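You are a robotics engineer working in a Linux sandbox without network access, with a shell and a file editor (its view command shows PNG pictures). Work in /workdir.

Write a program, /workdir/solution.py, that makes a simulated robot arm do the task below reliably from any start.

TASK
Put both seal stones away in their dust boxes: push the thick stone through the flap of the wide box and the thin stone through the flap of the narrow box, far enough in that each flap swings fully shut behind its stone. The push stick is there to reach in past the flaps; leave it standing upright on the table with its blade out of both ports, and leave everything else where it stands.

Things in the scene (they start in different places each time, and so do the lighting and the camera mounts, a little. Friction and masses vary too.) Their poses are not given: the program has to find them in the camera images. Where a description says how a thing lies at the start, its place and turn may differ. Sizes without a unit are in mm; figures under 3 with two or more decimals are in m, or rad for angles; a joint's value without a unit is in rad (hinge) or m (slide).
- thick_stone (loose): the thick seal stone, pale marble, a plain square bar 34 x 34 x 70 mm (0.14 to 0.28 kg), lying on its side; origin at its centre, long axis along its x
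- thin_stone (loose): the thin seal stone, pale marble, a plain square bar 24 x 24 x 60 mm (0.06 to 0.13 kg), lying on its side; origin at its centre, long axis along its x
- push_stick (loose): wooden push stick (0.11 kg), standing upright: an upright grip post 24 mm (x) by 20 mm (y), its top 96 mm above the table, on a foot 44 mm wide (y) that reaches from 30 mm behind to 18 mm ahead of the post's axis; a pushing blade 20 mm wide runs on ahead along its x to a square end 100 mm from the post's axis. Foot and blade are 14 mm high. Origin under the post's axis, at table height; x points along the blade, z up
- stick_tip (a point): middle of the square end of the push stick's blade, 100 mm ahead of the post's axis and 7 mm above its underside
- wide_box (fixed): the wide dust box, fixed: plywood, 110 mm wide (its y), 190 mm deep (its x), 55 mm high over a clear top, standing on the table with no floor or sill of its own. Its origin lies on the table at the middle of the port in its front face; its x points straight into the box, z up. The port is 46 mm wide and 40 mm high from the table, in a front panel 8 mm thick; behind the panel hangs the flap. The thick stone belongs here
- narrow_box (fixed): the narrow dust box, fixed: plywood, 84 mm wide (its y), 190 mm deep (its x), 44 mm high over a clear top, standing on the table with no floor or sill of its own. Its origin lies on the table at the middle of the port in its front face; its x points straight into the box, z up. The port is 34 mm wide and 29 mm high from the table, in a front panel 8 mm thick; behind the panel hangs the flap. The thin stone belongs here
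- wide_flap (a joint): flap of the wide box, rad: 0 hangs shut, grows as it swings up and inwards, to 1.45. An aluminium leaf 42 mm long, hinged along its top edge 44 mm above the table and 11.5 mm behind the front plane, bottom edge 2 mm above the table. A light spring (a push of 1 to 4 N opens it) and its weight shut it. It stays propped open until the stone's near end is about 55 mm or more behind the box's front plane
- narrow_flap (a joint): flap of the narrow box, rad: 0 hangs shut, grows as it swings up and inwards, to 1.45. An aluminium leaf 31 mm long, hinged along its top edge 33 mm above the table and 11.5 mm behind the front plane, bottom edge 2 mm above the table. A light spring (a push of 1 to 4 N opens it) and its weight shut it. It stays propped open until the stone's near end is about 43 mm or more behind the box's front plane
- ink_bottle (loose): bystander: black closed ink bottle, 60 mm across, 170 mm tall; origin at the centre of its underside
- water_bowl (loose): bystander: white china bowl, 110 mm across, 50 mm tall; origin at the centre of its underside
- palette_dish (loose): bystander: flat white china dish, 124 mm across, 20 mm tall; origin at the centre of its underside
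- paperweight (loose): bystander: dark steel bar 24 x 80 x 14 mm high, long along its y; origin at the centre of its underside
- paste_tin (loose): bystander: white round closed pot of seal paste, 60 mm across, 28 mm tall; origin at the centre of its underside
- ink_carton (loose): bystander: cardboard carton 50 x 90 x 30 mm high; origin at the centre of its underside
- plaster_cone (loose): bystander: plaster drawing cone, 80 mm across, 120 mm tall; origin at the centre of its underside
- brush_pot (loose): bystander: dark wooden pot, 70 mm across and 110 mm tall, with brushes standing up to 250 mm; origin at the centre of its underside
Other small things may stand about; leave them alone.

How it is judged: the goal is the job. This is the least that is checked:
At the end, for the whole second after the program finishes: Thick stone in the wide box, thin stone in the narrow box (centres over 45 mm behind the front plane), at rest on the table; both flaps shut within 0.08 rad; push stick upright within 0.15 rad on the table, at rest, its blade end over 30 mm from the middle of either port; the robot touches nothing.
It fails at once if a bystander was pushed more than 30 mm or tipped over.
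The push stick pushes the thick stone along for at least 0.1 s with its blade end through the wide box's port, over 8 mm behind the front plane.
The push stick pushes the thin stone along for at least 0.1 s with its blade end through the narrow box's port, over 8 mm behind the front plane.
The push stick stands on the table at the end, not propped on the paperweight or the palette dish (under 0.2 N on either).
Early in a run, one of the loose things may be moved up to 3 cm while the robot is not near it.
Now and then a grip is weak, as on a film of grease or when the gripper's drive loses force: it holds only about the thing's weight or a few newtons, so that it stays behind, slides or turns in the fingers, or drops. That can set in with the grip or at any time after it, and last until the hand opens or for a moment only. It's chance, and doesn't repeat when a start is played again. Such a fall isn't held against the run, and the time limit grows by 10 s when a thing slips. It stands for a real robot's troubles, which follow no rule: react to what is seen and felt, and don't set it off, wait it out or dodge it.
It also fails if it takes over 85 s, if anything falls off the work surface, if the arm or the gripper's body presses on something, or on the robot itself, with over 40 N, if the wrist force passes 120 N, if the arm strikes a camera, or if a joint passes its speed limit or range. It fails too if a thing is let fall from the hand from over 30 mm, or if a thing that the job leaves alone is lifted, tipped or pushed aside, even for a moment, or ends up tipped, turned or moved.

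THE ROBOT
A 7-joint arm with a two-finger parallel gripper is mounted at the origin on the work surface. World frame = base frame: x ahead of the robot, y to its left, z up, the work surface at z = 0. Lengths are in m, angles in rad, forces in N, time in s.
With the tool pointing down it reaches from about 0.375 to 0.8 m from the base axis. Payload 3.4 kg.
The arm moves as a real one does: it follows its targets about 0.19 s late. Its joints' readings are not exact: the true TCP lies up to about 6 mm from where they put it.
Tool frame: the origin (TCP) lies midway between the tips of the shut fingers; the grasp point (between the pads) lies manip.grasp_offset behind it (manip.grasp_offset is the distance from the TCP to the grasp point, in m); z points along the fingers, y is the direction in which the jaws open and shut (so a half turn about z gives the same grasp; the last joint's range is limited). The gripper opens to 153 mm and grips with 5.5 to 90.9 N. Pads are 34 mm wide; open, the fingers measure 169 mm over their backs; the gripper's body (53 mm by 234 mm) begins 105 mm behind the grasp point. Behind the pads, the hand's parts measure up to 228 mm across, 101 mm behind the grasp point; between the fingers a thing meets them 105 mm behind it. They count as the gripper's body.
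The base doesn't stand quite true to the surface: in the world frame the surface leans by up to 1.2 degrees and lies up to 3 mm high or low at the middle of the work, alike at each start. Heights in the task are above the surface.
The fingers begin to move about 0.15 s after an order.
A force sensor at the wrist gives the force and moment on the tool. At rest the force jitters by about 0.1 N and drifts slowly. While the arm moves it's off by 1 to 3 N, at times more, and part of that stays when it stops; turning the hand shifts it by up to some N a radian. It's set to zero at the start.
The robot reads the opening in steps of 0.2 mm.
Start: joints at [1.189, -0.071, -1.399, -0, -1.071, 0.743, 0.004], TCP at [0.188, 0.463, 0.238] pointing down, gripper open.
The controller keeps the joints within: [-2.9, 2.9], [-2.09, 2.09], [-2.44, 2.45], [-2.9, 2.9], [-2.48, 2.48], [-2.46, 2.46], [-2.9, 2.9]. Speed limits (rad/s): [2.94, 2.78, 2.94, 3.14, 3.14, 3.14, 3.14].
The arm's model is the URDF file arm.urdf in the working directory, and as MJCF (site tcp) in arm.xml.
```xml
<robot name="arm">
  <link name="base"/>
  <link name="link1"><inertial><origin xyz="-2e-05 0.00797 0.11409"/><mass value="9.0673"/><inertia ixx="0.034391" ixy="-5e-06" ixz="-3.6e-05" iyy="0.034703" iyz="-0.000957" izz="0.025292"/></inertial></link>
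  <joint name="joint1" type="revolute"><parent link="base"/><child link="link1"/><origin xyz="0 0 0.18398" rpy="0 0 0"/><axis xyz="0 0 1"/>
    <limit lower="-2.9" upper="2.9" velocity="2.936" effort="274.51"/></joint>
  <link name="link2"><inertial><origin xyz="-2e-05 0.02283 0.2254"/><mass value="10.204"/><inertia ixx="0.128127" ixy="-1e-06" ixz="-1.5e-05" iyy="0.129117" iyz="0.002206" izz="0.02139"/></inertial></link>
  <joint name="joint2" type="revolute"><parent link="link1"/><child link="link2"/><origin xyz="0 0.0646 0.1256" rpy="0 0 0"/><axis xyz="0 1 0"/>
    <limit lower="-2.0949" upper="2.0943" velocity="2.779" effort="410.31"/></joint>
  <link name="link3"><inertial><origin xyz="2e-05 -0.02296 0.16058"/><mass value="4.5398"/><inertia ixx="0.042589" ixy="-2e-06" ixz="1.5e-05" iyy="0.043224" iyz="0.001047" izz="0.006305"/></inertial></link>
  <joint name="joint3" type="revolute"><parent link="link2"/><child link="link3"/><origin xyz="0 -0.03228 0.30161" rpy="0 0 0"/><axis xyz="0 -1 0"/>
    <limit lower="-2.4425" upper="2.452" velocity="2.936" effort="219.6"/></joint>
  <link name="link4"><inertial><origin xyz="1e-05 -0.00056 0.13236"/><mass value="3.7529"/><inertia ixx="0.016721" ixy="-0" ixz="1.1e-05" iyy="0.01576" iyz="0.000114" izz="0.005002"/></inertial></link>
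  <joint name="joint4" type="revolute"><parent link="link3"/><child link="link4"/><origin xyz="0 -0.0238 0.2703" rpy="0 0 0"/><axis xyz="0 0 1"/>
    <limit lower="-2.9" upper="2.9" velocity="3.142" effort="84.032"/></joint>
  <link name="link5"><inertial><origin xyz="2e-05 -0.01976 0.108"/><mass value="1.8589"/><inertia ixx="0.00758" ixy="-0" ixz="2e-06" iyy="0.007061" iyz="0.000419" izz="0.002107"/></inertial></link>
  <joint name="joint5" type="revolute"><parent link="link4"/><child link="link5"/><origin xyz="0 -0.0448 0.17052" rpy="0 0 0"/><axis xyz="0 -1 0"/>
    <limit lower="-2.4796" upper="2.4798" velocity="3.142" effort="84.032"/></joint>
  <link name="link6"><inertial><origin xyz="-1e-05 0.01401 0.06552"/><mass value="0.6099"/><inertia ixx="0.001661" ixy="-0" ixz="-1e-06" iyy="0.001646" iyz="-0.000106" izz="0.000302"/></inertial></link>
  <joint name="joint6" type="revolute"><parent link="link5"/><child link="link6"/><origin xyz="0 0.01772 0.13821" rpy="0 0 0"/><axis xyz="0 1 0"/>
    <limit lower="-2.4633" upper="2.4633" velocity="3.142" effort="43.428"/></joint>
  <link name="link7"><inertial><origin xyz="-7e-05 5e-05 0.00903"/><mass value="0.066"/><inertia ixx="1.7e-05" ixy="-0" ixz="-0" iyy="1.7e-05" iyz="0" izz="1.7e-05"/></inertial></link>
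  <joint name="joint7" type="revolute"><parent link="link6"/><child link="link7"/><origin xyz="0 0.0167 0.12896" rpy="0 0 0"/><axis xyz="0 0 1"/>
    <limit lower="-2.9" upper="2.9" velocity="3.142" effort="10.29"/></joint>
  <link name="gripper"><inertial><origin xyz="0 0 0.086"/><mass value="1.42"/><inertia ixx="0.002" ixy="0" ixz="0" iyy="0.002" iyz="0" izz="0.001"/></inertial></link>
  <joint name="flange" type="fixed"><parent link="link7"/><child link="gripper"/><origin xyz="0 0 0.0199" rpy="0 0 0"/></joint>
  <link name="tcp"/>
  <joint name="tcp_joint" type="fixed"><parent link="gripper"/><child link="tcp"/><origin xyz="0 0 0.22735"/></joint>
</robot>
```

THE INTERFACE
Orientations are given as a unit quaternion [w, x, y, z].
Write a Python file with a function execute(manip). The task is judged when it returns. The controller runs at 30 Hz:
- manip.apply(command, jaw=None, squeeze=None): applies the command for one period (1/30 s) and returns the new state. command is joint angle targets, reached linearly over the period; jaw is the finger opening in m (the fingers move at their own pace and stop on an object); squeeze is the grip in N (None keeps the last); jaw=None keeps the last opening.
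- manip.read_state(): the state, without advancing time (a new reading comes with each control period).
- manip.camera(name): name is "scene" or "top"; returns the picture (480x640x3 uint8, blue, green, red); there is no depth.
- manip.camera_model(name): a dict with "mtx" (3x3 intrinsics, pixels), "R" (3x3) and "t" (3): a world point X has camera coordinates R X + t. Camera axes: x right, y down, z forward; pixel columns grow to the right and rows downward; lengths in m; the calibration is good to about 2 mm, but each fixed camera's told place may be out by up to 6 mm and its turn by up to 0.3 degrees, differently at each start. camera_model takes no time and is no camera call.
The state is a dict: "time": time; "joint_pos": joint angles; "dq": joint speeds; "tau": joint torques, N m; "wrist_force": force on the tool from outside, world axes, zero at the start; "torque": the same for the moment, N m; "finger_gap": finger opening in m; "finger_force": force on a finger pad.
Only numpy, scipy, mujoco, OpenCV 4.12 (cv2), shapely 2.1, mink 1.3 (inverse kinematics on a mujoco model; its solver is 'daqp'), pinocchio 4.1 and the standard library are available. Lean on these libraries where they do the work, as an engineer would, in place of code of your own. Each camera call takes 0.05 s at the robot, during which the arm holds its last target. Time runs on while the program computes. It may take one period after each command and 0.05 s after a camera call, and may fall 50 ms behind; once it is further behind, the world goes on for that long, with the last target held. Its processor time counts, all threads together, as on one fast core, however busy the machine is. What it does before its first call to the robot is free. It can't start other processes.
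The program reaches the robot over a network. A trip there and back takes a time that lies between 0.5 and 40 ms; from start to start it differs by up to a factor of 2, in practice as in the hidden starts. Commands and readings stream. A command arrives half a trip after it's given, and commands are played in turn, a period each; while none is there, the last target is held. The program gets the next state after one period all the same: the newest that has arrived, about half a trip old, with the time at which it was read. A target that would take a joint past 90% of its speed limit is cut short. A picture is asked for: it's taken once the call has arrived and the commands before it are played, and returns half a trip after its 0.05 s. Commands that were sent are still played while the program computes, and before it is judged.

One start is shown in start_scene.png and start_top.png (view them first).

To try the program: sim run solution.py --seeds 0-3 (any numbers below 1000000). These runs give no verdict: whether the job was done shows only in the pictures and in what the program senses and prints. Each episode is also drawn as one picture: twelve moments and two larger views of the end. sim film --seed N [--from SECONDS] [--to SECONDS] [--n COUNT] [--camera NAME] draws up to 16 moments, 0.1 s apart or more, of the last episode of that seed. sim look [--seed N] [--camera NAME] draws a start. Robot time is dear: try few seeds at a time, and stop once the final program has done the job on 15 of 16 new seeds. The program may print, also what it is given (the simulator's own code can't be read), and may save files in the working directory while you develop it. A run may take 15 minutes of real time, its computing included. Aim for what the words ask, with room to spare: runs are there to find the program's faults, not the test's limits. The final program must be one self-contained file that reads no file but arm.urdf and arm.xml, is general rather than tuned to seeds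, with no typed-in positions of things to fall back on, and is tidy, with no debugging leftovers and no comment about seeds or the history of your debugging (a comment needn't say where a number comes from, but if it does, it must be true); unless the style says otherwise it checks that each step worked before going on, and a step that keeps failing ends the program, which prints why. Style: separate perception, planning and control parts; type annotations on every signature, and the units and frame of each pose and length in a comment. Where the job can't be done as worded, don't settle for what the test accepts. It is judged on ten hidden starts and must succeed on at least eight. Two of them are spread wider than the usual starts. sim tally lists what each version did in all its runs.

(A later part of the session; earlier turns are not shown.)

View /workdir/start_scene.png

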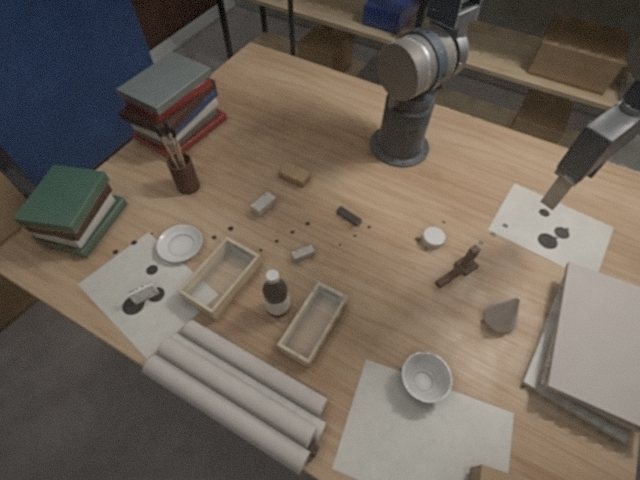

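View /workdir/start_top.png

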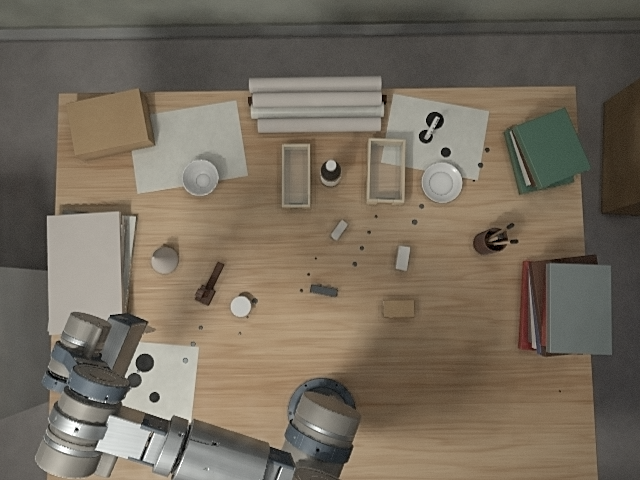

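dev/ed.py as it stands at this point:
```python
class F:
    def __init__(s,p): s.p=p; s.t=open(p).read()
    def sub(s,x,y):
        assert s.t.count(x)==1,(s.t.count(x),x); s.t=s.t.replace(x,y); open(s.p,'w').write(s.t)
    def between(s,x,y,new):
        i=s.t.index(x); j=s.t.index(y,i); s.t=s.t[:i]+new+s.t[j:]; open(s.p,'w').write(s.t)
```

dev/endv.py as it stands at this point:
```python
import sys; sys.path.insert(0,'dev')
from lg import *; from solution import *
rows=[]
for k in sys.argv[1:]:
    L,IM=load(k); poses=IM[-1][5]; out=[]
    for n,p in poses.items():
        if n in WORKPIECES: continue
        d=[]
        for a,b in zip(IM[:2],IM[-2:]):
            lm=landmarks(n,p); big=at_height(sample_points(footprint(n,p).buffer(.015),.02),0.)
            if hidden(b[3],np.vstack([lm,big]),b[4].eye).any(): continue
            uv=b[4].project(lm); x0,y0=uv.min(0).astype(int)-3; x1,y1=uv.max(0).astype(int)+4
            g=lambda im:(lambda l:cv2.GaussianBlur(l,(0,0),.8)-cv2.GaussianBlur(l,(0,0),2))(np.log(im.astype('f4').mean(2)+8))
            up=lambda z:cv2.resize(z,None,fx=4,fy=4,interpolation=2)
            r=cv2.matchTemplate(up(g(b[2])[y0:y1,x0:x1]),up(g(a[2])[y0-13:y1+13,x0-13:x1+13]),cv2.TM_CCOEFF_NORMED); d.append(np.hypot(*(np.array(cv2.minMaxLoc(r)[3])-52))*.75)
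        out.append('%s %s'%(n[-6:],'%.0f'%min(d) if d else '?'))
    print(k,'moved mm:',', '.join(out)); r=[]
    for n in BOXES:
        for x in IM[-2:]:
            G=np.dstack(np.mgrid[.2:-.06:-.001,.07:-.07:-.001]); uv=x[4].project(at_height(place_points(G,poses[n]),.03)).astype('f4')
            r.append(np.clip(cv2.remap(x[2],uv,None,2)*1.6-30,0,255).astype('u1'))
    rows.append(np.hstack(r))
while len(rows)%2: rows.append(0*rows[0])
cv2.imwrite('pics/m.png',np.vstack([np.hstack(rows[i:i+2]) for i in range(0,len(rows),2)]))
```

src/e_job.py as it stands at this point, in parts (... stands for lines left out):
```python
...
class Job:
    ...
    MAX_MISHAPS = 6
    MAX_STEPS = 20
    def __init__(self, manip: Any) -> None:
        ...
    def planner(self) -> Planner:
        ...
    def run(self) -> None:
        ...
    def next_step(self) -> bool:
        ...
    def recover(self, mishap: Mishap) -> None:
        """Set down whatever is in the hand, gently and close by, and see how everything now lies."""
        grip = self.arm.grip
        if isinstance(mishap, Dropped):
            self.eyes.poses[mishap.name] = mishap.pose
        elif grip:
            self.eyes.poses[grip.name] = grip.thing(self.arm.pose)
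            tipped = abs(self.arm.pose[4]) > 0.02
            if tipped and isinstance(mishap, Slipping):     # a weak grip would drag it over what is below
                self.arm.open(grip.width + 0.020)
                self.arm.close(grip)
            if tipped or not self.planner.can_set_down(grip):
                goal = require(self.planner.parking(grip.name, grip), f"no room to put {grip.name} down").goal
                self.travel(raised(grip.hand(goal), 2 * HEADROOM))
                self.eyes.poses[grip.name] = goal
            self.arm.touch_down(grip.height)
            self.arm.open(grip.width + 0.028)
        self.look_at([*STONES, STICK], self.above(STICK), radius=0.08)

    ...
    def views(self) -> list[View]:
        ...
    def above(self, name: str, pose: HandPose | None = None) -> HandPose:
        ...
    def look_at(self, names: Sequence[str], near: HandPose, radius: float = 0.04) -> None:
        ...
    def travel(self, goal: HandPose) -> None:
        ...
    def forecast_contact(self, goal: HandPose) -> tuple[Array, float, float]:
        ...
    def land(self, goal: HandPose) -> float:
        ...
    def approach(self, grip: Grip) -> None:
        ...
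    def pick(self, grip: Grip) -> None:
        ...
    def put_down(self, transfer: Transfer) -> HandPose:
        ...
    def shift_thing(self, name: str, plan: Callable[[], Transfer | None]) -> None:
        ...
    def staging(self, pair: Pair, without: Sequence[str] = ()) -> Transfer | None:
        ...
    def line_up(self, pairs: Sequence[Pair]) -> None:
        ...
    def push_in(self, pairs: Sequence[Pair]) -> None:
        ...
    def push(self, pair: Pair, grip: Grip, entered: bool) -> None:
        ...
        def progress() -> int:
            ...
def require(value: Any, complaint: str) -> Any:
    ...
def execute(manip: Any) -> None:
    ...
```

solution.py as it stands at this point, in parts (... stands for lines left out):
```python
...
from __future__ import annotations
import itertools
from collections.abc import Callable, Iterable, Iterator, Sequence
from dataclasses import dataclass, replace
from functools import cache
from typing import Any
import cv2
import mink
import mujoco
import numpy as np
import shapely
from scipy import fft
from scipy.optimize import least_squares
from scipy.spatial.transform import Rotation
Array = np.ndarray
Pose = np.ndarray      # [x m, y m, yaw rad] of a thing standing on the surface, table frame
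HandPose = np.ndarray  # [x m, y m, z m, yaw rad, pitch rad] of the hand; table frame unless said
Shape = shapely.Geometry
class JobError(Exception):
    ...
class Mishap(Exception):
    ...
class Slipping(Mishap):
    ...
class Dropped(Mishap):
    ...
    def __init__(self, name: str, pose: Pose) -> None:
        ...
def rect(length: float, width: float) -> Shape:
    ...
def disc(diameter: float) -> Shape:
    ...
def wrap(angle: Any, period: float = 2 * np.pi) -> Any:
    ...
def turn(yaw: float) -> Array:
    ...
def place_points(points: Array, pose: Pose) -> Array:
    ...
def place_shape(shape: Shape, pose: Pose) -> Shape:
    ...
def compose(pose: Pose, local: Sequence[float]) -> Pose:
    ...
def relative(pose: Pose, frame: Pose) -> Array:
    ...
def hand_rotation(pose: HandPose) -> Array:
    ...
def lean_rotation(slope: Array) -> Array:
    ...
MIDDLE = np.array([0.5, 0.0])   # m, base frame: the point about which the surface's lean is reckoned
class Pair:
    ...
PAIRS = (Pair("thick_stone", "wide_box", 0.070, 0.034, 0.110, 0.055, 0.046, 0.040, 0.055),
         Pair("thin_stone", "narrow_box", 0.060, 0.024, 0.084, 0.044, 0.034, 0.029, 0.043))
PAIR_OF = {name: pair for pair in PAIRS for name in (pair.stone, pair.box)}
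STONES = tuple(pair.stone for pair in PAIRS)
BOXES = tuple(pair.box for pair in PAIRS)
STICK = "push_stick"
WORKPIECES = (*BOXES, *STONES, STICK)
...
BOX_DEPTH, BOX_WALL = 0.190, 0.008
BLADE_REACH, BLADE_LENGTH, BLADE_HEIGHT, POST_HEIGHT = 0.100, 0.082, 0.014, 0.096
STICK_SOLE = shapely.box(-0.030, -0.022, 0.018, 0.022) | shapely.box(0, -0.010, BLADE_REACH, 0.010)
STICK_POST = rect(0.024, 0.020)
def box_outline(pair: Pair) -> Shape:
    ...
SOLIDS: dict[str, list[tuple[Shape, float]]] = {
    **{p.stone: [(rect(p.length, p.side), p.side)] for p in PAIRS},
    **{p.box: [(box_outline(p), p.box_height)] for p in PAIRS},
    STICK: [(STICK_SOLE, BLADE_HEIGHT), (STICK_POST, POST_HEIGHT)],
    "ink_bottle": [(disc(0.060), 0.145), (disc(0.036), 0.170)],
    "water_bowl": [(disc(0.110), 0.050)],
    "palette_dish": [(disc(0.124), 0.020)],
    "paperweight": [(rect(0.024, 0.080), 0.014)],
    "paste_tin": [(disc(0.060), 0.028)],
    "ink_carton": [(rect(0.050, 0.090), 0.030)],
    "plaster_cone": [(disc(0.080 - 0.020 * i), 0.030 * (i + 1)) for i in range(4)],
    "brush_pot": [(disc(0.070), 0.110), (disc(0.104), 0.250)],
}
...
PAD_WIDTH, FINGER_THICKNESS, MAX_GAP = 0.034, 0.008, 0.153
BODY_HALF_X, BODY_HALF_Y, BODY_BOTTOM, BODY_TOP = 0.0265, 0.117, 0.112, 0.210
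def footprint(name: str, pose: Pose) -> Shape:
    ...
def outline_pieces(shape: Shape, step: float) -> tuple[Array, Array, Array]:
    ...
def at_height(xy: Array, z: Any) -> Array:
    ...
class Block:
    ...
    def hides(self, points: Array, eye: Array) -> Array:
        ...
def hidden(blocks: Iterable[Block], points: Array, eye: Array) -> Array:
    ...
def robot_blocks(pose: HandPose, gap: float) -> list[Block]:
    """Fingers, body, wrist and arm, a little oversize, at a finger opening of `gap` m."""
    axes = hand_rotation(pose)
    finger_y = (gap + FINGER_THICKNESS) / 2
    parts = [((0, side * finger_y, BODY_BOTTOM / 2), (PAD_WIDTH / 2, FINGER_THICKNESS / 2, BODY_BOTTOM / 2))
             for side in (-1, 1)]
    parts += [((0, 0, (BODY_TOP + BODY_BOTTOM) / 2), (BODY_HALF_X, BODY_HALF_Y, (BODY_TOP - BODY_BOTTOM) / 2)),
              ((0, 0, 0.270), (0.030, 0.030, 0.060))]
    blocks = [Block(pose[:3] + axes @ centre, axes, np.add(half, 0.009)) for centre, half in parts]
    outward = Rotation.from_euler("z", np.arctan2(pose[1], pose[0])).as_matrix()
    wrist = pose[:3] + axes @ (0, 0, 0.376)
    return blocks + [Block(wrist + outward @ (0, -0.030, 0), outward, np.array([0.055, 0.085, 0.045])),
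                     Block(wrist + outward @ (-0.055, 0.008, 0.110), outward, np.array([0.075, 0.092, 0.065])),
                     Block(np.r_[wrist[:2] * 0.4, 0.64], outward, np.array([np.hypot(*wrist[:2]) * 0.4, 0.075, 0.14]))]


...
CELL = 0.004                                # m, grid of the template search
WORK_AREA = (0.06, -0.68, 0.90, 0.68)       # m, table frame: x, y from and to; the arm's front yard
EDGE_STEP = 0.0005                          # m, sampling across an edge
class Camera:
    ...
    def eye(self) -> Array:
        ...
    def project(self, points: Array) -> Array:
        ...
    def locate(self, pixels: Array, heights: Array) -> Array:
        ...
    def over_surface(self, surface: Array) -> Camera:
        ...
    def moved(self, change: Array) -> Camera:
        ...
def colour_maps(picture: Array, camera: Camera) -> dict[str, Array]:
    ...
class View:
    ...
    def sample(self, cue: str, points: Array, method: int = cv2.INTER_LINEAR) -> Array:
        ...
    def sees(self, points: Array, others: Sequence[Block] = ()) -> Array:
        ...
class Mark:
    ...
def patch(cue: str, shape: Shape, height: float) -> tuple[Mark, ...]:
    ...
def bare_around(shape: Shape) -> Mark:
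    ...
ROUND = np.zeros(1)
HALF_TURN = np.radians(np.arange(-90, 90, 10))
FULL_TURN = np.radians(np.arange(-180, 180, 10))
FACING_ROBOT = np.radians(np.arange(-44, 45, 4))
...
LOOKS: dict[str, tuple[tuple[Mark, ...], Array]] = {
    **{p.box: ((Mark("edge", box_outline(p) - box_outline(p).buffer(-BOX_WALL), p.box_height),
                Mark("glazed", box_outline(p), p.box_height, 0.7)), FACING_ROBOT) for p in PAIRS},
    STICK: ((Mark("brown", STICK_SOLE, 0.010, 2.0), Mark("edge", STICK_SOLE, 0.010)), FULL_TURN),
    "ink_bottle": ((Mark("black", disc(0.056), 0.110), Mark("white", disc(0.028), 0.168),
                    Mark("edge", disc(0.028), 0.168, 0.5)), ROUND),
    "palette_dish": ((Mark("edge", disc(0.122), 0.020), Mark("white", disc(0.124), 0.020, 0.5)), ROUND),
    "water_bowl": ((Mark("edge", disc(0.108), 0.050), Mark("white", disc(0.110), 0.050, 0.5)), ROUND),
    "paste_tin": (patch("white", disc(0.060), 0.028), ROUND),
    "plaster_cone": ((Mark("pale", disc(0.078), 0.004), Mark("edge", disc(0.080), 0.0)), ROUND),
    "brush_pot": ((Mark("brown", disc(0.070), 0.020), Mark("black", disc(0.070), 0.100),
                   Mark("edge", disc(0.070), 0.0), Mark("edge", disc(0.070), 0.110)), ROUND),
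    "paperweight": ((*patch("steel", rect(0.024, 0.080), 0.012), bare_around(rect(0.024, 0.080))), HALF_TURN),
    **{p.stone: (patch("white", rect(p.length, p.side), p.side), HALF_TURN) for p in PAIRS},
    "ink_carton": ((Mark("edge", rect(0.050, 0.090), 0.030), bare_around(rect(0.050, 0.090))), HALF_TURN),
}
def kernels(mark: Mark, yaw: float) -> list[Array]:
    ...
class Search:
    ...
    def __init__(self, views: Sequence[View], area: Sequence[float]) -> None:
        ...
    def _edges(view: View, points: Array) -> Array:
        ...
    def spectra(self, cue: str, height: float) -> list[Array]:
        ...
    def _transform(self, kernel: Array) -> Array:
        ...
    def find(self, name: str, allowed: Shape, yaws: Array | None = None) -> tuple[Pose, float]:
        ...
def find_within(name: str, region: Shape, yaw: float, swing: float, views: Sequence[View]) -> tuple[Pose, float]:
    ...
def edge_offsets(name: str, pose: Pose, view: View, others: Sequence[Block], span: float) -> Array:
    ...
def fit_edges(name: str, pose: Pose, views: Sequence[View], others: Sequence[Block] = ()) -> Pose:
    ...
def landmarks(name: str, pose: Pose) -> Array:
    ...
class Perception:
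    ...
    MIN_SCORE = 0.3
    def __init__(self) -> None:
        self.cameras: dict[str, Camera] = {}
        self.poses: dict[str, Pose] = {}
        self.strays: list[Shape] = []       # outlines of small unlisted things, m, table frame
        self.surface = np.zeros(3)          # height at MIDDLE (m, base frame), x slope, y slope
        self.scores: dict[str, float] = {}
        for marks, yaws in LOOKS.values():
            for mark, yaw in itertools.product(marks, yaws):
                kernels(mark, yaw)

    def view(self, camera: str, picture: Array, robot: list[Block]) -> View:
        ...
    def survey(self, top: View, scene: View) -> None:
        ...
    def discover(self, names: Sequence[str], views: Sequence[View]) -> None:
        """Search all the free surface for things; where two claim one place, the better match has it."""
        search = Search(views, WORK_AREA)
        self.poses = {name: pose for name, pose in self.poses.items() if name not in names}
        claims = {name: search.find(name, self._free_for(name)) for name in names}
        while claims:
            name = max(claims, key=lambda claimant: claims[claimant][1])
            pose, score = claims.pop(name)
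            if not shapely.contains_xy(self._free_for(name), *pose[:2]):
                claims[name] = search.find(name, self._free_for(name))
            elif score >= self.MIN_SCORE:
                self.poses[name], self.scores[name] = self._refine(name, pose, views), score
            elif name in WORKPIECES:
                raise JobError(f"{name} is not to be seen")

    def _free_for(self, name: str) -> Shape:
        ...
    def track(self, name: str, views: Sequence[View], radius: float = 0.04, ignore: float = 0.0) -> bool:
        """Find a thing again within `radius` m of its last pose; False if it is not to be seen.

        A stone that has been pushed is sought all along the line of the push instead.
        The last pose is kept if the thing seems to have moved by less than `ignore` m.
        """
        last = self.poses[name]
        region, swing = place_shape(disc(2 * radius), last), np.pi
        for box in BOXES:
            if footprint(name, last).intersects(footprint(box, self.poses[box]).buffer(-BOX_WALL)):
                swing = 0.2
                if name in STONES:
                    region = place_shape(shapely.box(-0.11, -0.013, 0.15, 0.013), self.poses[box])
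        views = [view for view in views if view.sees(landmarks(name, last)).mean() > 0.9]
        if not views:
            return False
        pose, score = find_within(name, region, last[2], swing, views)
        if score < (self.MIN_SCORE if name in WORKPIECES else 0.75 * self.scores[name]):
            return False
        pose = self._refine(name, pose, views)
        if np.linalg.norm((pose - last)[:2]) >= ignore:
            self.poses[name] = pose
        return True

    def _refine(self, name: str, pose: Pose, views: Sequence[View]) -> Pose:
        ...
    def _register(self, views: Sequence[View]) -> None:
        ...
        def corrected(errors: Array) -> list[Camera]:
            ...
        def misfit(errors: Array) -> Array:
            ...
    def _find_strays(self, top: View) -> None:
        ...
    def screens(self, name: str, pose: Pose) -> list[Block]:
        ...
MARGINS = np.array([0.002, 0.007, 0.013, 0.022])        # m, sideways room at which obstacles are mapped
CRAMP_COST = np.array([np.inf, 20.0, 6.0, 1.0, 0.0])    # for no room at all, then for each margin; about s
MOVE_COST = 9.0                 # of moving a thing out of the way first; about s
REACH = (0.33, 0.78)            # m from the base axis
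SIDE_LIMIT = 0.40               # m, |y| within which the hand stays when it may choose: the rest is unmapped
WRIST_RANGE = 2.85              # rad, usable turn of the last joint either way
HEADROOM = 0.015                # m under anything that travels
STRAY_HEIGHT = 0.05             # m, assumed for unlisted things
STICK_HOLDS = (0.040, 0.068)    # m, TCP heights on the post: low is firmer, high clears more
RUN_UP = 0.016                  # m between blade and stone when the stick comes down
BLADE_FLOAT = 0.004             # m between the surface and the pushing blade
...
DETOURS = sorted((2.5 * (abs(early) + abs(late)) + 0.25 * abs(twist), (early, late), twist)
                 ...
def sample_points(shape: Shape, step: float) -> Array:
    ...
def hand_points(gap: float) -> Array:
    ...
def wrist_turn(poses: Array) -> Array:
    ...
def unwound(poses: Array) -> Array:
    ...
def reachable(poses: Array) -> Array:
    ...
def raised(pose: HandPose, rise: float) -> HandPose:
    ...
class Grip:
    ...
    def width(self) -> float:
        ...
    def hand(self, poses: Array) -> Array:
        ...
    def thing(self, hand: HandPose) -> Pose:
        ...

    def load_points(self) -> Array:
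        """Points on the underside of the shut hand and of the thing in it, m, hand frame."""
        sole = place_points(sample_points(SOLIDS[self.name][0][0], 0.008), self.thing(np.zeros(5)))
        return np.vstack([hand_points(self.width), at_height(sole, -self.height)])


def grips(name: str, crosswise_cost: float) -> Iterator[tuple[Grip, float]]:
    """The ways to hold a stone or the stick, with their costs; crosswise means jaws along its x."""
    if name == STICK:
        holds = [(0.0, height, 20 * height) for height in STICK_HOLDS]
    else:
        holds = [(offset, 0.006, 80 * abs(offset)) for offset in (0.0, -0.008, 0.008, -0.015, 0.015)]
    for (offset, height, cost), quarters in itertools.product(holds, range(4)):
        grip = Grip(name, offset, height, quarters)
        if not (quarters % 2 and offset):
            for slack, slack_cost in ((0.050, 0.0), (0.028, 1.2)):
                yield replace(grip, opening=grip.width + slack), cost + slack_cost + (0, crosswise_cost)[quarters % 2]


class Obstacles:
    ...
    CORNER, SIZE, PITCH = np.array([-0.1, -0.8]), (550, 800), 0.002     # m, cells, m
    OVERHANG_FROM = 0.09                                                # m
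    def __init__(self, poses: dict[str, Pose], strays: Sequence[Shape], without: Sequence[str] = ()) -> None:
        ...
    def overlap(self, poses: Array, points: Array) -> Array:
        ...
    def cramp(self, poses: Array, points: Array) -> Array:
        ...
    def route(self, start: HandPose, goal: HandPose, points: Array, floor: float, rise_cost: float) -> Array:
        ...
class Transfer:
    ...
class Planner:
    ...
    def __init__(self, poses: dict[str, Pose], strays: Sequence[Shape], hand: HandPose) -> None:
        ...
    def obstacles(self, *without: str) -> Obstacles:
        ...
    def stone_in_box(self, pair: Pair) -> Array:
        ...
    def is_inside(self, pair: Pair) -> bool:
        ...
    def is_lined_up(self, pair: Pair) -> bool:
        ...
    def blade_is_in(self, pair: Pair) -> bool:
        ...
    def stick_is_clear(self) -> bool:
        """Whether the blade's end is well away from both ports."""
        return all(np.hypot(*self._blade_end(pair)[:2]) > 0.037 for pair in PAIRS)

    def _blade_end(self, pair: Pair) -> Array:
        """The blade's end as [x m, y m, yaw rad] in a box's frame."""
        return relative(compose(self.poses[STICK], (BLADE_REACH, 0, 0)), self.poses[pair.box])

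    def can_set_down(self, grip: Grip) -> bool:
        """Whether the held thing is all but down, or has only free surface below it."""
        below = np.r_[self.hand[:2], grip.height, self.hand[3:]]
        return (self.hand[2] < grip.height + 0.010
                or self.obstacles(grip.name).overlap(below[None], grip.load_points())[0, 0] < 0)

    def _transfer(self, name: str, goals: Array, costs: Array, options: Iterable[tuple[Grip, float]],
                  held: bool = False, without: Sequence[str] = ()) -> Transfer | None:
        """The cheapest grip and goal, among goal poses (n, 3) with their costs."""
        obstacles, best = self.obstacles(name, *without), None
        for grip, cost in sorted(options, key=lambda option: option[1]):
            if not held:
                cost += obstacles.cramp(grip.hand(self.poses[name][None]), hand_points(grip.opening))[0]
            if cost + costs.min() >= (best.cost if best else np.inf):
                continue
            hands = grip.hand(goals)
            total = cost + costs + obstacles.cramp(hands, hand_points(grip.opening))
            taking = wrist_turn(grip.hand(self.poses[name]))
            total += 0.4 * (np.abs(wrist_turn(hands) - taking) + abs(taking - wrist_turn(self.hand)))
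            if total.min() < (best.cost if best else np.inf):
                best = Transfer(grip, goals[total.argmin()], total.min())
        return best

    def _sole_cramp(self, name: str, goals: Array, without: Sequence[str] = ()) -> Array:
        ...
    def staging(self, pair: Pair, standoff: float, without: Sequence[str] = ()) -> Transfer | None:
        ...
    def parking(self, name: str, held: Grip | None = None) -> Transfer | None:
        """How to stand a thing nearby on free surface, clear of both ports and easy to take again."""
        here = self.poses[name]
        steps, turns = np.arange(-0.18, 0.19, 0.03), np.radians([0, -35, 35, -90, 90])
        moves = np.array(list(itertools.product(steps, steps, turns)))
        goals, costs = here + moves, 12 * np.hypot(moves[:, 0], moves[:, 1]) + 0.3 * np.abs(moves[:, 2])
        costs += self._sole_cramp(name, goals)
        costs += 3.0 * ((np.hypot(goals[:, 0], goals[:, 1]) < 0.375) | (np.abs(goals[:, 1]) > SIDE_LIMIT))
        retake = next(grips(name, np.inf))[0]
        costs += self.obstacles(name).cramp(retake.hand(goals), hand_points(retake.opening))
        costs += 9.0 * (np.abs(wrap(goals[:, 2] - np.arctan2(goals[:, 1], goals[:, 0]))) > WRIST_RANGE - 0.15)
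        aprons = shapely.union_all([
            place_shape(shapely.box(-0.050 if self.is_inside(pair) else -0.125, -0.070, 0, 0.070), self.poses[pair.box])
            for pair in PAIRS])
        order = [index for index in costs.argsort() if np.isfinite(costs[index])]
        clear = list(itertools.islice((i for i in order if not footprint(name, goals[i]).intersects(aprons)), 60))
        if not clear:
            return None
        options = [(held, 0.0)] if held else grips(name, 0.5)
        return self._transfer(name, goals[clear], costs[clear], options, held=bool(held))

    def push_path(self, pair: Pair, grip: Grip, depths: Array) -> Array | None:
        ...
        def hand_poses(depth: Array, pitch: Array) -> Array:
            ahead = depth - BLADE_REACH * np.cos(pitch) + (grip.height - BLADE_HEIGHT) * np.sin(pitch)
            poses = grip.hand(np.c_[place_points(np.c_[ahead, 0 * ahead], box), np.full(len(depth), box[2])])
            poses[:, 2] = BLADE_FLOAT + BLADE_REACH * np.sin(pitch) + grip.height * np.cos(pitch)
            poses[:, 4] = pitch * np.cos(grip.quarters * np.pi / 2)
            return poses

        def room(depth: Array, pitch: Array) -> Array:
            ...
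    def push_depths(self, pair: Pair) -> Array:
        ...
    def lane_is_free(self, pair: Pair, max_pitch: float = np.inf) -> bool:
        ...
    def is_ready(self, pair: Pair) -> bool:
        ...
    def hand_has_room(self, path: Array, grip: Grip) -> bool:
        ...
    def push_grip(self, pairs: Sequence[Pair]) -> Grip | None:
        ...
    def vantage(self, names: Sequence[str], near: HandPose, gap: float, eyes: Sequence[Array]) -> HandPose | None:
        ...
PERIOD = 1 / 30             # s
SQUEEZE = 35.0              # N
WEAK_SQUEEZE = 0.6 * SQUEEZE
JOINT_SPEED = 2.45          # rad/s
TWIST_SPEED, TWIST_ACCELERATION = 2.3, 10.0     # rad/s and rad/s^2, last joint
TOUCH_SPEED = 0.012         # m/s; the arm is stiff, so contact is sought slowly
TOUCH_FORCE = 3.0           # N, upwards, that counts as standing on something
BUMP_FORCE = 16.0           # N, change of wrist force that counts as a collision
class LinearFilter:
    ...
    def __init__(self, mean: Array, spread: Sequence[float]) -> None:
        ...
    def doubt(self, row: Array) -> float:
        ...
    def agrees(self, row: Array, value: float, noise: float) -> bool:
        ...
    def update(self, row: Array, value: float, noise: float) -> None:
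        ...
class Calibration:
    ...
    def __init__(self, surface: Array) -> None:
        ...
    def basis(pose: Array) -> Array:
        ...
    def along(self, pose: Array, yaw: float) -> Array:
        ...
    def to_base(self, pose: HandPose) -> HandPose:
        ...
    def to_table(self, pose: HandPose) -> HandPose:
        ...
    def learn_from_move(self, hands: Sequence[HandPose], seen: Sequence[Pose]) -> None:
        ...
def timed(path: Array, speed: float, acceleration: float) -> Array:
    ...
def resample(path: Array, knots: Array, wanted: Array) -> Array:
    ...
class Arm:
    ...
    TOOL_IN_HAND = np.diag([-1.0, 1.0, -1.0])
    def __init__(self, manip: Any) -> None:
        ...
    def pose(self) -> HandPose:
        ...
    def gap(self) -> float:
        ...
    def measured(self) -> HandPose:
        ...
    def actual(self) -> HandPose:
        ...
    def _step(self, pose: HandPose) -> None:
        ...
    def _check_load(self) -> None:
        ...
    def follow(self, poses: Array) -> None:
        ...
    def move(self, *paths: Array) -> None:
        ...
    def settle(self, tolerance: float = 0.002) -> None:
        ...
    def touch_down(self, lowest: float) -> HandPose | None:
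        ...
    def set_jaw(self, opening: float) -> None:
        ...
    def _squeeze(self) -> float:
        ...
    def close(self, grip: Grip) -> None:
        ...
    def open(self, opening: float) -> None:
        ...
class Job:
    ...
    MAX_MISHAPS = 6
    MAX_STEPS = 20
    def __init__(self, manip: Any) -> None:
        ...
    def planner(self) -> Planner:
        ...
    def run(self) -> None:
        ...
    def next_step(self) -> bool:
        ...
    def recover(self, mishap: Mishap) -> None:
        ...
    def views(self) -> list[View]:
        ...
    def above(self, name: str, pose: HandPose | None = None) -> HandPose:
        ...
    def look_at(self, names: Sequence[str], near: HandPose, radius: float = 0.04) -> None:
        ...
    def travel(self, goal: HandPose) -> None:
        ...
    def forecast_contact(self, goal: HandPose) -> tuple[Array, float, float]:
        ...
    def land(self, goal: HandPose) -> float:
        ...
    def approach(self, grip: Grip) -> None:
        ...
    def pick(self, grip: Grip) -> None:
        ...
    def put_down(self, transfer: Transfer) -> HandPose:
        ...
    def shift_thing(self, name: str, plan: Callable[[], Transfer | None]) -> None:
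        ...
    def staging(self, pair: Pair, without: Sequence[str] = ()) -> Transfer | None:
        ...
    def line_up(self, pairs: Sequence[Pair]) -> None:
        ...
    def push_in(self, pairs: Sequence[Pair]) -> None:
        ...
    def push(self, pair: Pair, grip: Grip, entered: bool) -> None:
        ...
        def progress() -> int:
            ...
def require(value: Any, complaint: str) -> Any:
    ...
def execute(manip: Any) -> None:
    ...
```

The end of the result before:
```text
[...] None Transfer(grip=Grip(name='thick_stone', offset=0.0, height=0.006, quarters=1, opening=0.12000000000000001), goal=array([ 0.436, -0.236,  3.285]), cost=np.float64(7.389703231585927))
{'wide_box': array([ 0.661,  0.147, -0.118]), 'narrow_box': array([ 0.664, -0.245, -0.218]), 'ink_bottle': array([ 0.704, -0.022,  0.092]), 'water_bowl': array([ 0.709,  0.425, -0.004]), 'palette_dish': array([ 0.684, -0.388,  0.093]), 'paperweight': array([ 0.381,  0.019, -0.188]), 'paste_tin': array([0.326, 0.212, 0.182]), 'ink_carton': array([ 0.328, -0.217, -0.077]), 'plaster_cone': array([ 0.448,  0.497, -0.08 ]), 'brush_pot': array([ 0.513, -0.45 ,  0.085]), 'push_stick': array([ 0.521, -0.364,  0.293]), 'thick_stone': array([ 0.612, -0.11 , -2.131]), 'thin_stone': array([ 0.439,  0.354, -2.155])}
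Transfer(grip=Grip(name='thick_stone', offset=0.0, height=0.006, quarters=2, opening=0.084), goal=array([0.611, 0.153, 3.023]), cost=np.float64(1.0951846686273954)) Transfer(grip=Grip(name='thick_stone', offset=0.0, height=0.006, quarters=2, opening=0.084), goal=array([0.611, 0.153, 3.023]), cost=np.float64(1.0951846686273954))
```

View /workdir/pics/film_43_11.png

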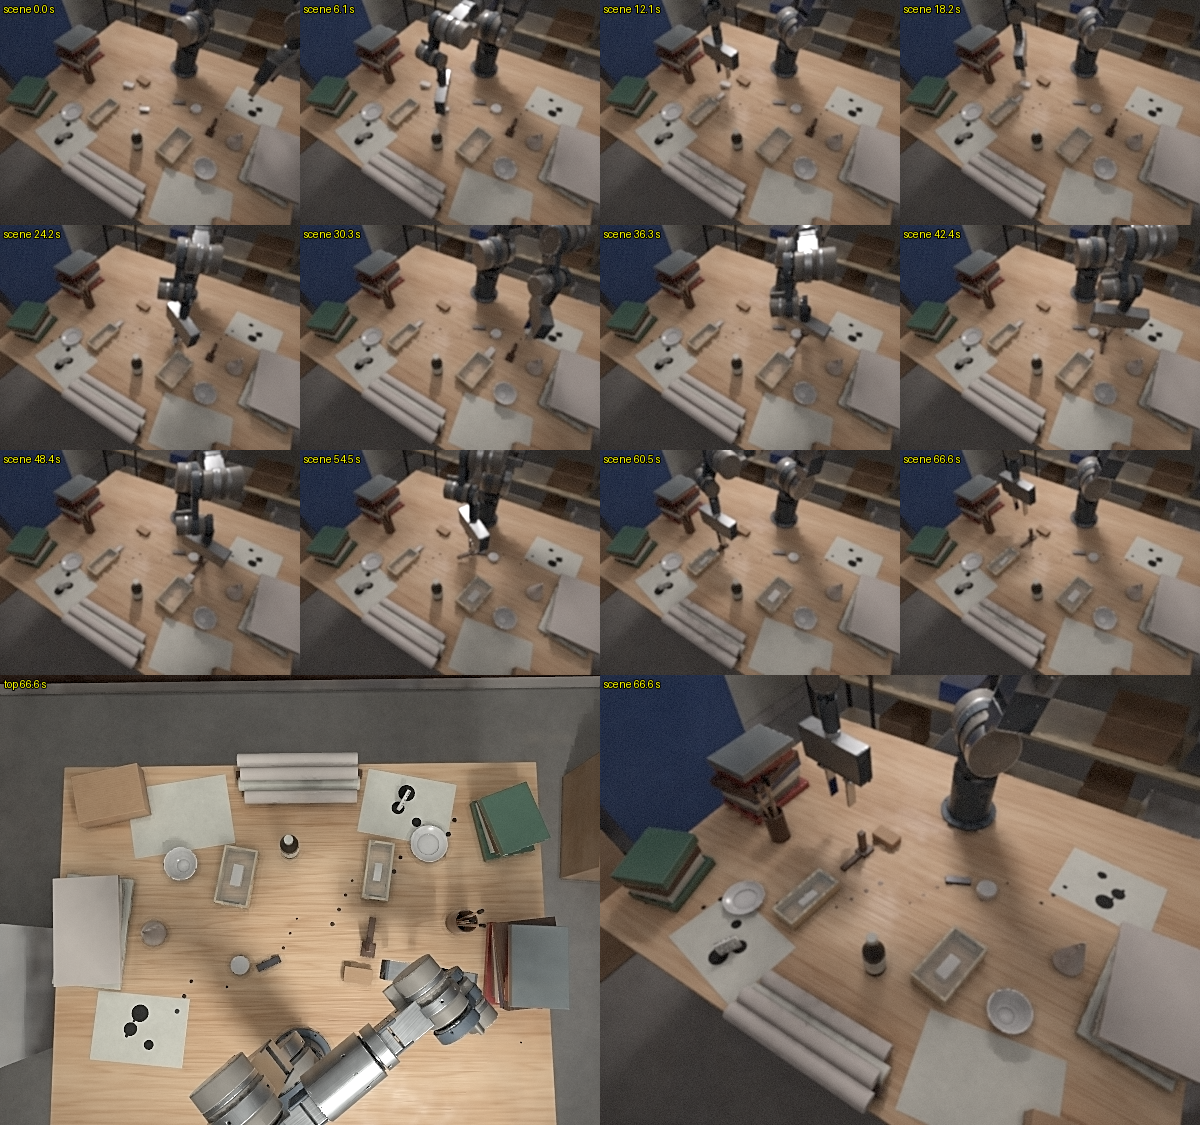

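```bash
cd /workdir; python - <<'E'
import sys; sys.path.insert(0,'dev')
from ed import F
a,b,c,d,e=[F('src/'+n+'.py') for n in('a_common','b_perception','c_planning','d_control','e_job')]
c.between("    def can_set_down","    def _transfer",'''    def setting_down(self, grip: Grip) -> HandPose | None:
        """The hand's pose made upright, if the held thing can be lowered from there onto free surface."""
        level = self.hand
        if level[4] != 0:
            ahead, rise = tipping_shift(grip, abs(level[4]))
            level = np.r_[compose(grip.thing(level), (-ahead, 0, 0))[:2], level[2] - rise, level[3], 0]
        # All but down, it can only be beside a stone or in a port, not over them.
        obstacles = self.obstacles(*(WORKPIECES if level[2] < grip.height + 0.010 else [grip.name]))
        below = np.r_[level[:2], grip.height, level[3:]]
        return level if obstacles.overlap(below[None], grip.load_points())[0, 0] < 0 else None

''')
c.sub("        if level[4] != 0:","        if abs(level[4]) > 1e-3:")
c.sub("def grips(",'''def tipping_shift(grip: Grip, pitch: Any) -> tuple[Any, Any]:
    """How far the TCP goes ahead and up, m, as the held stick tips by `pitch` rad about its blade's end."""
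    return (BLADE_REACH * (1 - np.cos(pitch)) + (grip.height - BLADE_HEIGHT) * np.sin(pitch),
            BLADE_REACH * np.sin(pitch) - grip.height * (1 - np.cos(pitch)))


def grips(''')
c.between("            ahead = depth - BLADE_REACH","            poses[:, 4] = pitch",'''            ahead, rise = tipping_shift(grip, pitch)
            places = place_points(np.outer(depth - BLADE_REACH + ahead, (1, 0)), box)
            poses = grip.hand(np.c_[places, np.full(len(depth), box[2])])
            poses[:, 2] += BLADE_FLOAT + rise
''')
e.between("            tipped = abs(self.arm.pose[4])","                goal = require(",'''            level = self.planner.setting_down(grip)
            if level is not None:
                self.arm.move(level)
            else:
''')
e.sub("                self.eyes.poses[grip.name] = goal\n            self.arm.touch_down(grip.height)\n            self.arm.open(grip.width + 0.028)\n",
"            self.arm.touch_down(grip.height)\n            self.arm.open(grip.width + 0.028)\n            self.eyes.poses[grip.name] = grip.thing(self.arm.pose)\n")
c.between("        aprons = shapely.union_all([","        order = ",'''        mouth = shapely.box(-0.050, -0.070, 0, 0.070)                                           # m, box frame
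        apron = shapely.box(-0.125, -0.070, 0, 0.070) | shapely.box(-0.180, -0.040, 0, 0.040)   # for stone and fingers
        aprons = shapely.union_all([place_shape(mouth if self.is_lined_up(pair) else apron, self.poses[pair.box])
                                    for pair in PAIRS])
''')
b.sub("        region, swing = place_shape(disc(2 * radius), last), np.pi\n","        region, swing = place_shape(disc(2 * radius), last), np.pi\n        enough = self.MIN_SCORE if name in WORKPIECES else 0.75 * self.scores[name]\n")
b.sub("                swing = 0.2\n","                swing, enough = 0.2, 0.7 * enough       # the port keeps it straight; the clear top dulls it\n")
b.sub("score < (self.MIN_SCORE if name in WORKPIECES else 0.75 * self.scores[name])","score < enough")
b.sub("            elif score >= self.MIN_SCORE:","            elif score >= max(self.MIN_SCORE, 0.7 * self.scores.get(name, 0.0)):")
b.sub("        self.scores: dict[str, float] = {}\n","        self.scores: dict[str, float] = {}  # how well each thing matched when it was found\n")
a.sub("Fingers, body, wrist and arm, a little oversize, at a finger opening of `gap` m.","Fingers, body, wrist and arm, a little oversize, at a finger opening of `gap` m; sizes in m.")
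E
sh dev/mk; awk 'length>120{print FILENAME": "FNR}' src/*.py
OMP_NUM_THREADS=1 OPENBLAS_NUM_THREADS=1 python dev/mock.py "[289,288,131,*range(300,345)]"
(cat dev/traced.py; sed 's/FAULTS/[(-.05,1)]/' dev/inject.py) > dev/inj2.py; sim run dev/inj2.py --seeds 11 | sed -n '1,2p;19,$p'; python dev/endv.py 4707; cat src/e_job.py
```

```text
289 ok {'t': 65.533, 'v': 2.282, 'clear': (0.0174, 'ink_carton@49'), 'pitch': 0.349, 'rmin': 0.374, 'rise': 0.058, 'ik': 0.0} ['thin_2', 'push_0', 'thick1', 'thick2', 'push_0']
131 ok {'t': 52.183, 'v': 2.427, 'clear': (0.0182, 'paste_tin@37'), 'pitch': 0.384, 'rmin': 0.343, 'rise': 0.077, 'ik': 0.003} ['thick2', 'thin_0', 'push_2']
302 no way to lay a stone before its port {'t': 12.617, 'v': 2.265, 'clear': (0.0369, 'brush_pot@9'), 'pitch': 0.0, 'rmin': 0.5, 'rise': 0.015, 'ik': 0.0} ['thick2']
313 ok {'t': 65.333, 'v': 2.288, 'clear': (0.0144, 'paste_tin@58'), 'pitch': 0.489, 'rmin': 0.35, 'rise': 0.057, 'ik': 0.0} ['thin_0', 'push_2', 'thick2', 'thick2', 'push_0']
337 ok {'t': 65.333, 'v': 2.277, 'clear': (0.0146, 'paperweight@7'), 'pitch': 0.559, 'rmin': 0.341, 'rise': 0.062, 'ik': 0.0} ['thin_2', 'push_2', 'thick0', 'thick0', 'push_0']
344 ok {'t': 50.15, 'v': 2.276, 'clear': (0.0, 'brush_pot@28'), 'pitch': 0.489, 'rmin': 0.422, 'rise': 0.057, 'ik': 0.0} ['thin_2', 'thick0', 'push_0']
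47 48 [46.04       48.5        58.17166667 65.53333333] [ 0  1  0 36  8  3] [0.015      0.04100295 0.049      0.05815507]
seed 11: ran (69.0 s, 1.93 s of it while the program computed)
  peaks (forces smoothed over 0.04 s; joint_speed as a share of its limit): {'wrist_N': 26.99, 'joint_speed': 0.71}
     16.5- 27.8 shift_thing thick_stone slide [ 3.8 -0.1 -8.2  6.9  0.1 -0. ]
     27.8- 30.8 look_at push_stick [ 397.3  340.1 -180.7]
     30.8- 32.9 pick push_stick off 0 h 0.04 q 0 open 0.070 gap 20.0 F 35
          rise 11
    INJECT -0.05 1 0.3839724354387525
    37.4 s: the grip on push_stick fell to 5 N
          rise 21
     44.0- 45.5 look_at thick_stone [-64.1   1.    0.2] thin_stone [-65.6  -0.2   0.4] push_stick [342.4 309.6 -11. ]
     45.5- 47.5 pick push_stick off 0 h 0.04 q 0 open 0.070 gap 20.0 F 35
          rise 10
          score thick_stone 0.49 1
     47.5- 55.0 push thick_stone [67.3  0.3 -0.5] pitch 22
          rise 21
          score thin_stone 0.37 2
     55.0- 63.3 push thin_stone [64.  -1.3 -1.2] pitch 14
     63.3- 65.3 land 1.8 at [ 348.8 -223. ] h [ 0.9 11.3  1.4]
          score thick_stone 0.46 2
          score thin_stone 0.36 2
     65.7- 67.3 look_at thick_stone [67.9  1.1 -0.7] thin_stone [64.1 -1.1 -1.2] push_stick [ 350.5 -223.5  -10.1]
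    Done: both stones were seen past their flaps, and the stick standing clear of the ports.
    log 4707
seed 11 drawn, picture: /workdir/pics/film_44_11.png
1 run
4707 moved mm: te_tin 0, r_bowl 0, e_dish 0, weight 1, bottle 0, r_cone 1, carton 0, sh_pot 0
# ======================================================================================
# The job
# ======================================================================================

class Job:
    """Looks, picks the next step from what it sees, does it, and looks again."""

    MAX_MISHAPS = 6
    MAX_STEPS = 20

    def __init__(self, manip: Any) -> None:
        self.eyes = Perception()
        self.eyes.cameras = {name: Camera(*(np.array(manip.camera_model(name)[key]) for key in ("mtx", "R", "t")))
                             for name in ("top", "scene")}
        self.manip, self.arm = manip, Arm(manip)
        self.home = self.arm.pose           # out of both cameras' way
        self.fresh: set[str] = set()        # things seen with the hand close by and not left since

    @property
    def planner(self) -> Planner:
        """A planner for the scene as last seen."""
        return Planner(self.eyes.poses, self.eyes.strays, self.arm.pose)

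    def run(self) -> None:
        """Do the whole job, or raise JobError."""
        self.eyes.survey(*self.views())
        self.arm.calibration = Calibration(self.eyes.surface)
        mishaps: list[Mishap] = []
        upset = False
        for _ in range(self.MAX_STEPS):
            try:
                if upset:
                    self.recover(mishaps[-1])
                    upset = False
                elif self.next_step():
                    return
            except Mishap as mishap:
                print(f"{self.arm.state['time']:.1f} s: {mishap}")
                mishaps.append(mishap)
                upset = True
                if len(mishaps) > self.MAX_MISHAPS:
                    raise JobError(f"too many mishaps, the last: {mishap}") from mishap
        raise JobError("the steps keep missing their aim")

    def next_step(self) -> bool:
        """Do what the scene calls for next; True if nothing was left to do."""
        planner = self.planner
        pending = [pair for pair in PAIRS if not planner.is_inside(pair) or planner.blade_is_in(pair)]
        astray = [pair for pair in pending if not planner.is_ready(pair)]
        if astray and not any(planner.blade_is_in(pair) for pair in pending):
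            self.line_up(astray)
        elif pending:
            self.push_in([pair for pair in pending if pair not in astray])
        elif not planner.stick_is_clear():
            self.shift_thing(STICK, lambda: self.planner.parking(STICK))
        else:
            return True
        return False

    def recover(self, mishap: Mishap) -> None:
        """Set down whatever is in the hand, gently and close by, and see how everything now lies."""
        grip = self.arm.grip
        if isinstance(mishap, Dropped):
            self.eyes.poses[mishap.name] = mishap.pose
        elif grip:
            self.eyes.poses[grip.name] = grip.thing(self.arm.pose)
            level = self.planner.setting_down(grip)
            if level is not None:
                self.arm.move(level)
            else:
                goal = require(self.planner.parking(grip.name, grip), f"no room to put {grip.name} down").goal
                self.travel(raised(grip.hand(goal), 2 * HEADROOM))
            self.arm.touch_down(grip.height)
            self.arm.open(grip.width + 0.028)
            self.eyes.poses[grip.name] = grip.thing(self.arm.pose)
        self.look_at([*STONES, STICK], self.above(STICK), radius=0.08)

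    # ---- looking

    def views(self) -> list[View]:
        """Fresh views from the top and scene cameras; the noisier scene camera takes two pictures."""
        robot = robot_blocks(self.arm.actual(), self.arm.state["finger_gap"])
        return [self.eyes.view(name, np.mean([self.manip.camera(name) for _ in range(count)], 0, np.float32), robot)
                for name, count in (("top", 1), ("scene", 2))]

    def above(self, name: str, pose: HandPose | None = None) -> HandPose:
        """A hand pose (by default the present one) made upright and raised over a thing's top."""
        x, y, _, yaw, _ = self.arm.pose if pose is None else pose
        return np.array([x, y, SOLIDS[name][-1][1] + HEADROOM + 0.006, yaw, 0])

    def look_at(self, names: Sequence[str], near: HandPose, radius: float = 0.04) -> None:
        """Step out of the view of things, near a hand pose, and find them within `radius` m."""
        vantage = self.planner.vantage(names, near, self.arm.gap, [camera.eye for camera in self.eyes.cameras.values()])
        self.travel(self.home if vantage is None else vantage)
        self.arm.settle(0.006)
        views = self.views()
        missing = [name for name in names if not self.eyes.track(name, views, radius)]
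        for name in self.eyes.poses.keys() - {*names, *BOXES}:
            self.eyes.track(name, views, ignore=0.006)
        self.fresh = set(names)
        if missing:
            self.travel(self.home)
            self.arm.settle(0.006)
            views = self.views()
            self.eyes.discover([name for name in missing if not self.eyes.track(name, views, 0.15)], views)

    # ---- moving things

    def travel(self, goal: HandPose) -> None:
        """Take the hand, with whatever it holds, to a pose by a free route."""
        grip = self.arm.grip
        if grip:    # a load is kept low and off other things, where a fall would do least harm
            route = self.planner.obstacles(grip.name).route(self.arm.pose, goal, grip.load_points(),
                                                            HEADROOM, rise_cost=80)
        else:
            route = self.planner.obstacles().route(self.arm.pose, goal, hand_points(self.arm.gap), 0.045, rise_cost=4)
        self.fresh.clear()
        self.arm.move(route, unwound(goal))

    def forecast_contact(self, goal: HandPose) -> tuple[Array, float, float]:
        """For a contact at `goal`: the height filter's row, its datum, and how far above `goal` it is due, m.

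        The fingers feel the surface's height; a load, how that differs from where it was taken.
        """
        calibration, origin = self.arm.calibration, self.arm.gripped_at
        row, datum = calibration.basis(goal), 0.0
        if self.arm.grip:
            row, datum = row - calibration.basis(origin), origin[2]
        return row, datum, datum + row @ calibration.height.mean - calibration.to_base(goal)[2]

    def land(self, goal: HandPose) -> float:
        """Bring the fingers or their load down on the surface at `goal`, and learn its height there.

        Returns how far above `goal` the contact was, m, by the calibration as updated.
        """
        calibration = self.arm.calibration
        row, datum, expected = self.forecast_contact(goal)
        margin = 0.004 + 2.2 * calibration.height.doubt(row)
        self.travel(raised(goal, expected + margin))
        contact = self.arm.touch_down(goal[2] + expected - margin - 0.010)
        if contact is None:
            raise Mishap("the surface was not felt where it should be")
        calibration.height.update(row, contact[2] - datum, 0.001 if self.arm.grip else 0.0006)
        return calibration.to_table(contact)[2] - goal[2]

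    def approach(self, grip: Grip) -> None:
        """Come close to a thing and look at it again, unless that has just been done."""
        self.arm.set_jaw(grip.opening)
        if grip.name not in self.fresh:
            self.look_at([grip.name], self.above(grip.name, grip.hand(self.eyes.poses[grip.name])))

    def pick(self, grip: Grip) -> None:
        """Grip a thing where it stands, feeling for the surface first if that is near and ill known."""
        goal, calibration = grip.hand(self.eyes.poses[grip.name]), self.arm.calibration
        self.arm.set_jaw(grip.opening)
        if grip.height < 3.5 * calibration.height.doubt(calibration.basis(goal)):
            too_high = self.land(raised(goal, -grip.height))
            self.arm.move(raised(goal, max(too_high, 0)))
        else:
            self.travel(goal)
        self.arm.settle(0.003)
        self.arm.close(grip)

    def put_down(self, transfer: Transfer) -> HandPose:
        """Stand the held thing at its goal and let go; returns where the hand did so, base frame."""
        self.land(transfer.grip.hand(transfer.goal))
        hand = self.arm.measured()
        self.arm.open(transfer.grip.opening)
        self.eyes.poses[transfer.grip.name] = transfer.goal
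        return hand

    def shift_thing(self, name: str, plan: Callable[[], Transfer | None]) -> None:
        """Move a thing as `plan` says, see where it ended up, and learn from that."""
        self.approach(require(plan(), f"no way to move {name}").grip)
        transfer, before = plan(), self.eyes.poses[name]
        if transfer is None:
            raise Mishap(f"the plan for {name} no longer fits the scene")
        self.pick(transfer.grip)
        hands = [self.arm.gripped_at, self.put_down(transfer)]
        self.look_at([name], self.above(name))
        self.arm.calibration.learn_from_move(hands, [before, self.eyes.poses[name]])

    # ---- lining the stones up

    def staging(self, pair: Pair, without: Sequence[str] = ()) -> Transfer | None:
        """Plan to lay a stone before its port, as close as the calibration so far makes safe."""
        rough = self.planner.staging(pair, 0.010, without)
        if rough is None:
            return None
        calibration, here = self.arm.calibration, self.eyes.poses[pair.stone]
        doubt = calibration.slide.doubt(calibration.along(rough.goal, rough.goal[2]) - calibration.along(here, here[2]))
        return self.planner.staging(pair, 0.005 + 2.2 * doubt, without)

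    def line_up(self, pairs: Sequence[Pair]) -> None:
        """Lay one of the stones before its port, or move away what is in the way of that."""
        options: list[tuple[float, Pair, str | None]] = []
        for pair in pairs:
            if transfer := self.planner.staging(pair, 0.015):
                trip = np.linalg.norm(self.eyes.poses[pair.stone][:2] - self.arm.pose[:2])
                options.append((transfer.cost + 4 * trip, pair, None))
        if not options or min(option[0] for option in options) > MOVE_COST:
            for pair in pairs:
                others = [STICK, *(other.stone for other in pairs if other != pair)]
                for blockers in [*([name] for name in others), others]:
                    if transfer := self.planner.staging(pair, 0.015, blockers):
                        options.append((transfer.cost + MOVE_COST * len(blockers), pair, blockers[0]))
        _, pair, blocker = min(require(options, "no way to lay a stone before its port"), key=lambda option: option[0])
        if blocker:
            self.shift_thing(blocker, lambda: self.planner.parking(blocker))
        else:
            self.shift_thing(pair.stone, lambda: self.staging(pair))

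    # ---- pushing

    def push_in(self, pairs: Sequence[Pair]) -> None:
        """Take the stick, push the stones past their flaps, then stand it aside and look at the result."""
        grip = self.planner.push_grip(pairs)
        if grip:
            self.approach(grip)
            grip = self.planner.push_grip(pairs)
        if grip is None:
            require(all(self.planner.lane_is_free(pair) for pair in pairs), "no room for the stick before a port")
            self.shift_thing(STICK, lambda: self.planner.parking(STICK))
            return
        stick = self.eyes.poses[STICK]
        entered = [pair for pair in pairs if self.planner.blade_is_in(pair)]
        self.pick(grip)
        for pair in sorted(pairs, key=lambda pair: np.linalg.norm(self.eyes.poses[pair.box][:2] - stick[:2])):
            self.push(pair, grip, pair in entered)
        self.eyes.poses[STICK] = grip.thing(self.arm.pose)
        self.put_down(require(self.planner.parking(STICK, grip), "no room to put the stick down"))
        self.look_at([*STONES, STICK], self.above(STICK))

    def push(self, pair: Pair, grip: Grip, entered: bool) -> None:
        """Push one stone in, draw the blade out again, and check the stone through the clear top."""
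        box = self.eyes.poses[pair.box]
        depths = self.planner.push_depths(pair)
        path = self.planner.push_path(pair, grip, depths)
        if path is None:
            raise Mishap(f"no room for the stick before {pair.box}")

        def progress() -> int:
            return int(np.linalg.norm(path[:, :2] - self.arm.pose[:2], axis=1).argmin())

        if not entered and path[0, 4] != 0:     # a tipped stick can't feel for the surface
            row, _, expected = self.forecast_contact(np.r_[path[-1, :2], grip.height, path[-1, 3:]])
            path = raised(path, expected + min(self.arm.calibration.height.doubt(row), 0.002))
            self.travel(path[0])
            self.arm.settle()
        elif not entered:
            too_high = self.land(raised(path[0], -BLADE_FLOAT))
            if abs(too_high) > 0.006:
                raise Mishap("the stick has shifted in the fingers")
            path = raised(path, too_high)
        start = progress()
        self.arm.move(path[start])
        # Slow where the stone's nose passes the jambs, and at the end; m/s.
        speeds = np.interp(np.minimum(np.abs(depths + pair.length - 0.002), depths[-1] - depths),
                           (0.005, 0.015), (0.022, 0.060))
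        clock = np.r_[0, np.cumsum(np.diff(depths) / speeds[1:])]
        try:
            if not self.planner.is_inside(pair):
                self.arm.follow(resample(path, clock, np.arange(clock[start], clock[-1] + PERIOD, PERIOD)))
                self.arm.settle(0.001)
        finally:
            reached = max(depths[progress()], self.planner.stone_in_box(pair)[0])
            self.eyes.poses[pair.stone] = compose(box, (reached + pair.length / 2, 0, 0))
        way_out = path[np.searchsorted(depths, -0.028):progress() + 1][::-1]
        self.arm.follow(timed(way_out, 0.2, 0.8))
        self.arm.settle(0.006)
        if self.eyes.track(pair.stone, self.views()) and not self.planner.is_inside(pair):
            raise Mishap(f"{pair.stone} is not past its flap")


def require(value: Any, complaint: str) -> Any:
    """The value, or JobError if there is none."""
    if not value:
        raise JobError(complaint)
    return value


def execute(manip: Any) -> None:
    """Entry point."""
    cv2.setNumThreads(1)
    try:
        Job(manip).run()
        print("Done: both stones were seen past their flaps, and the stick standing clear of the ports.")
    except JobError as error:
        print(f"Stopped: {error}")
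```

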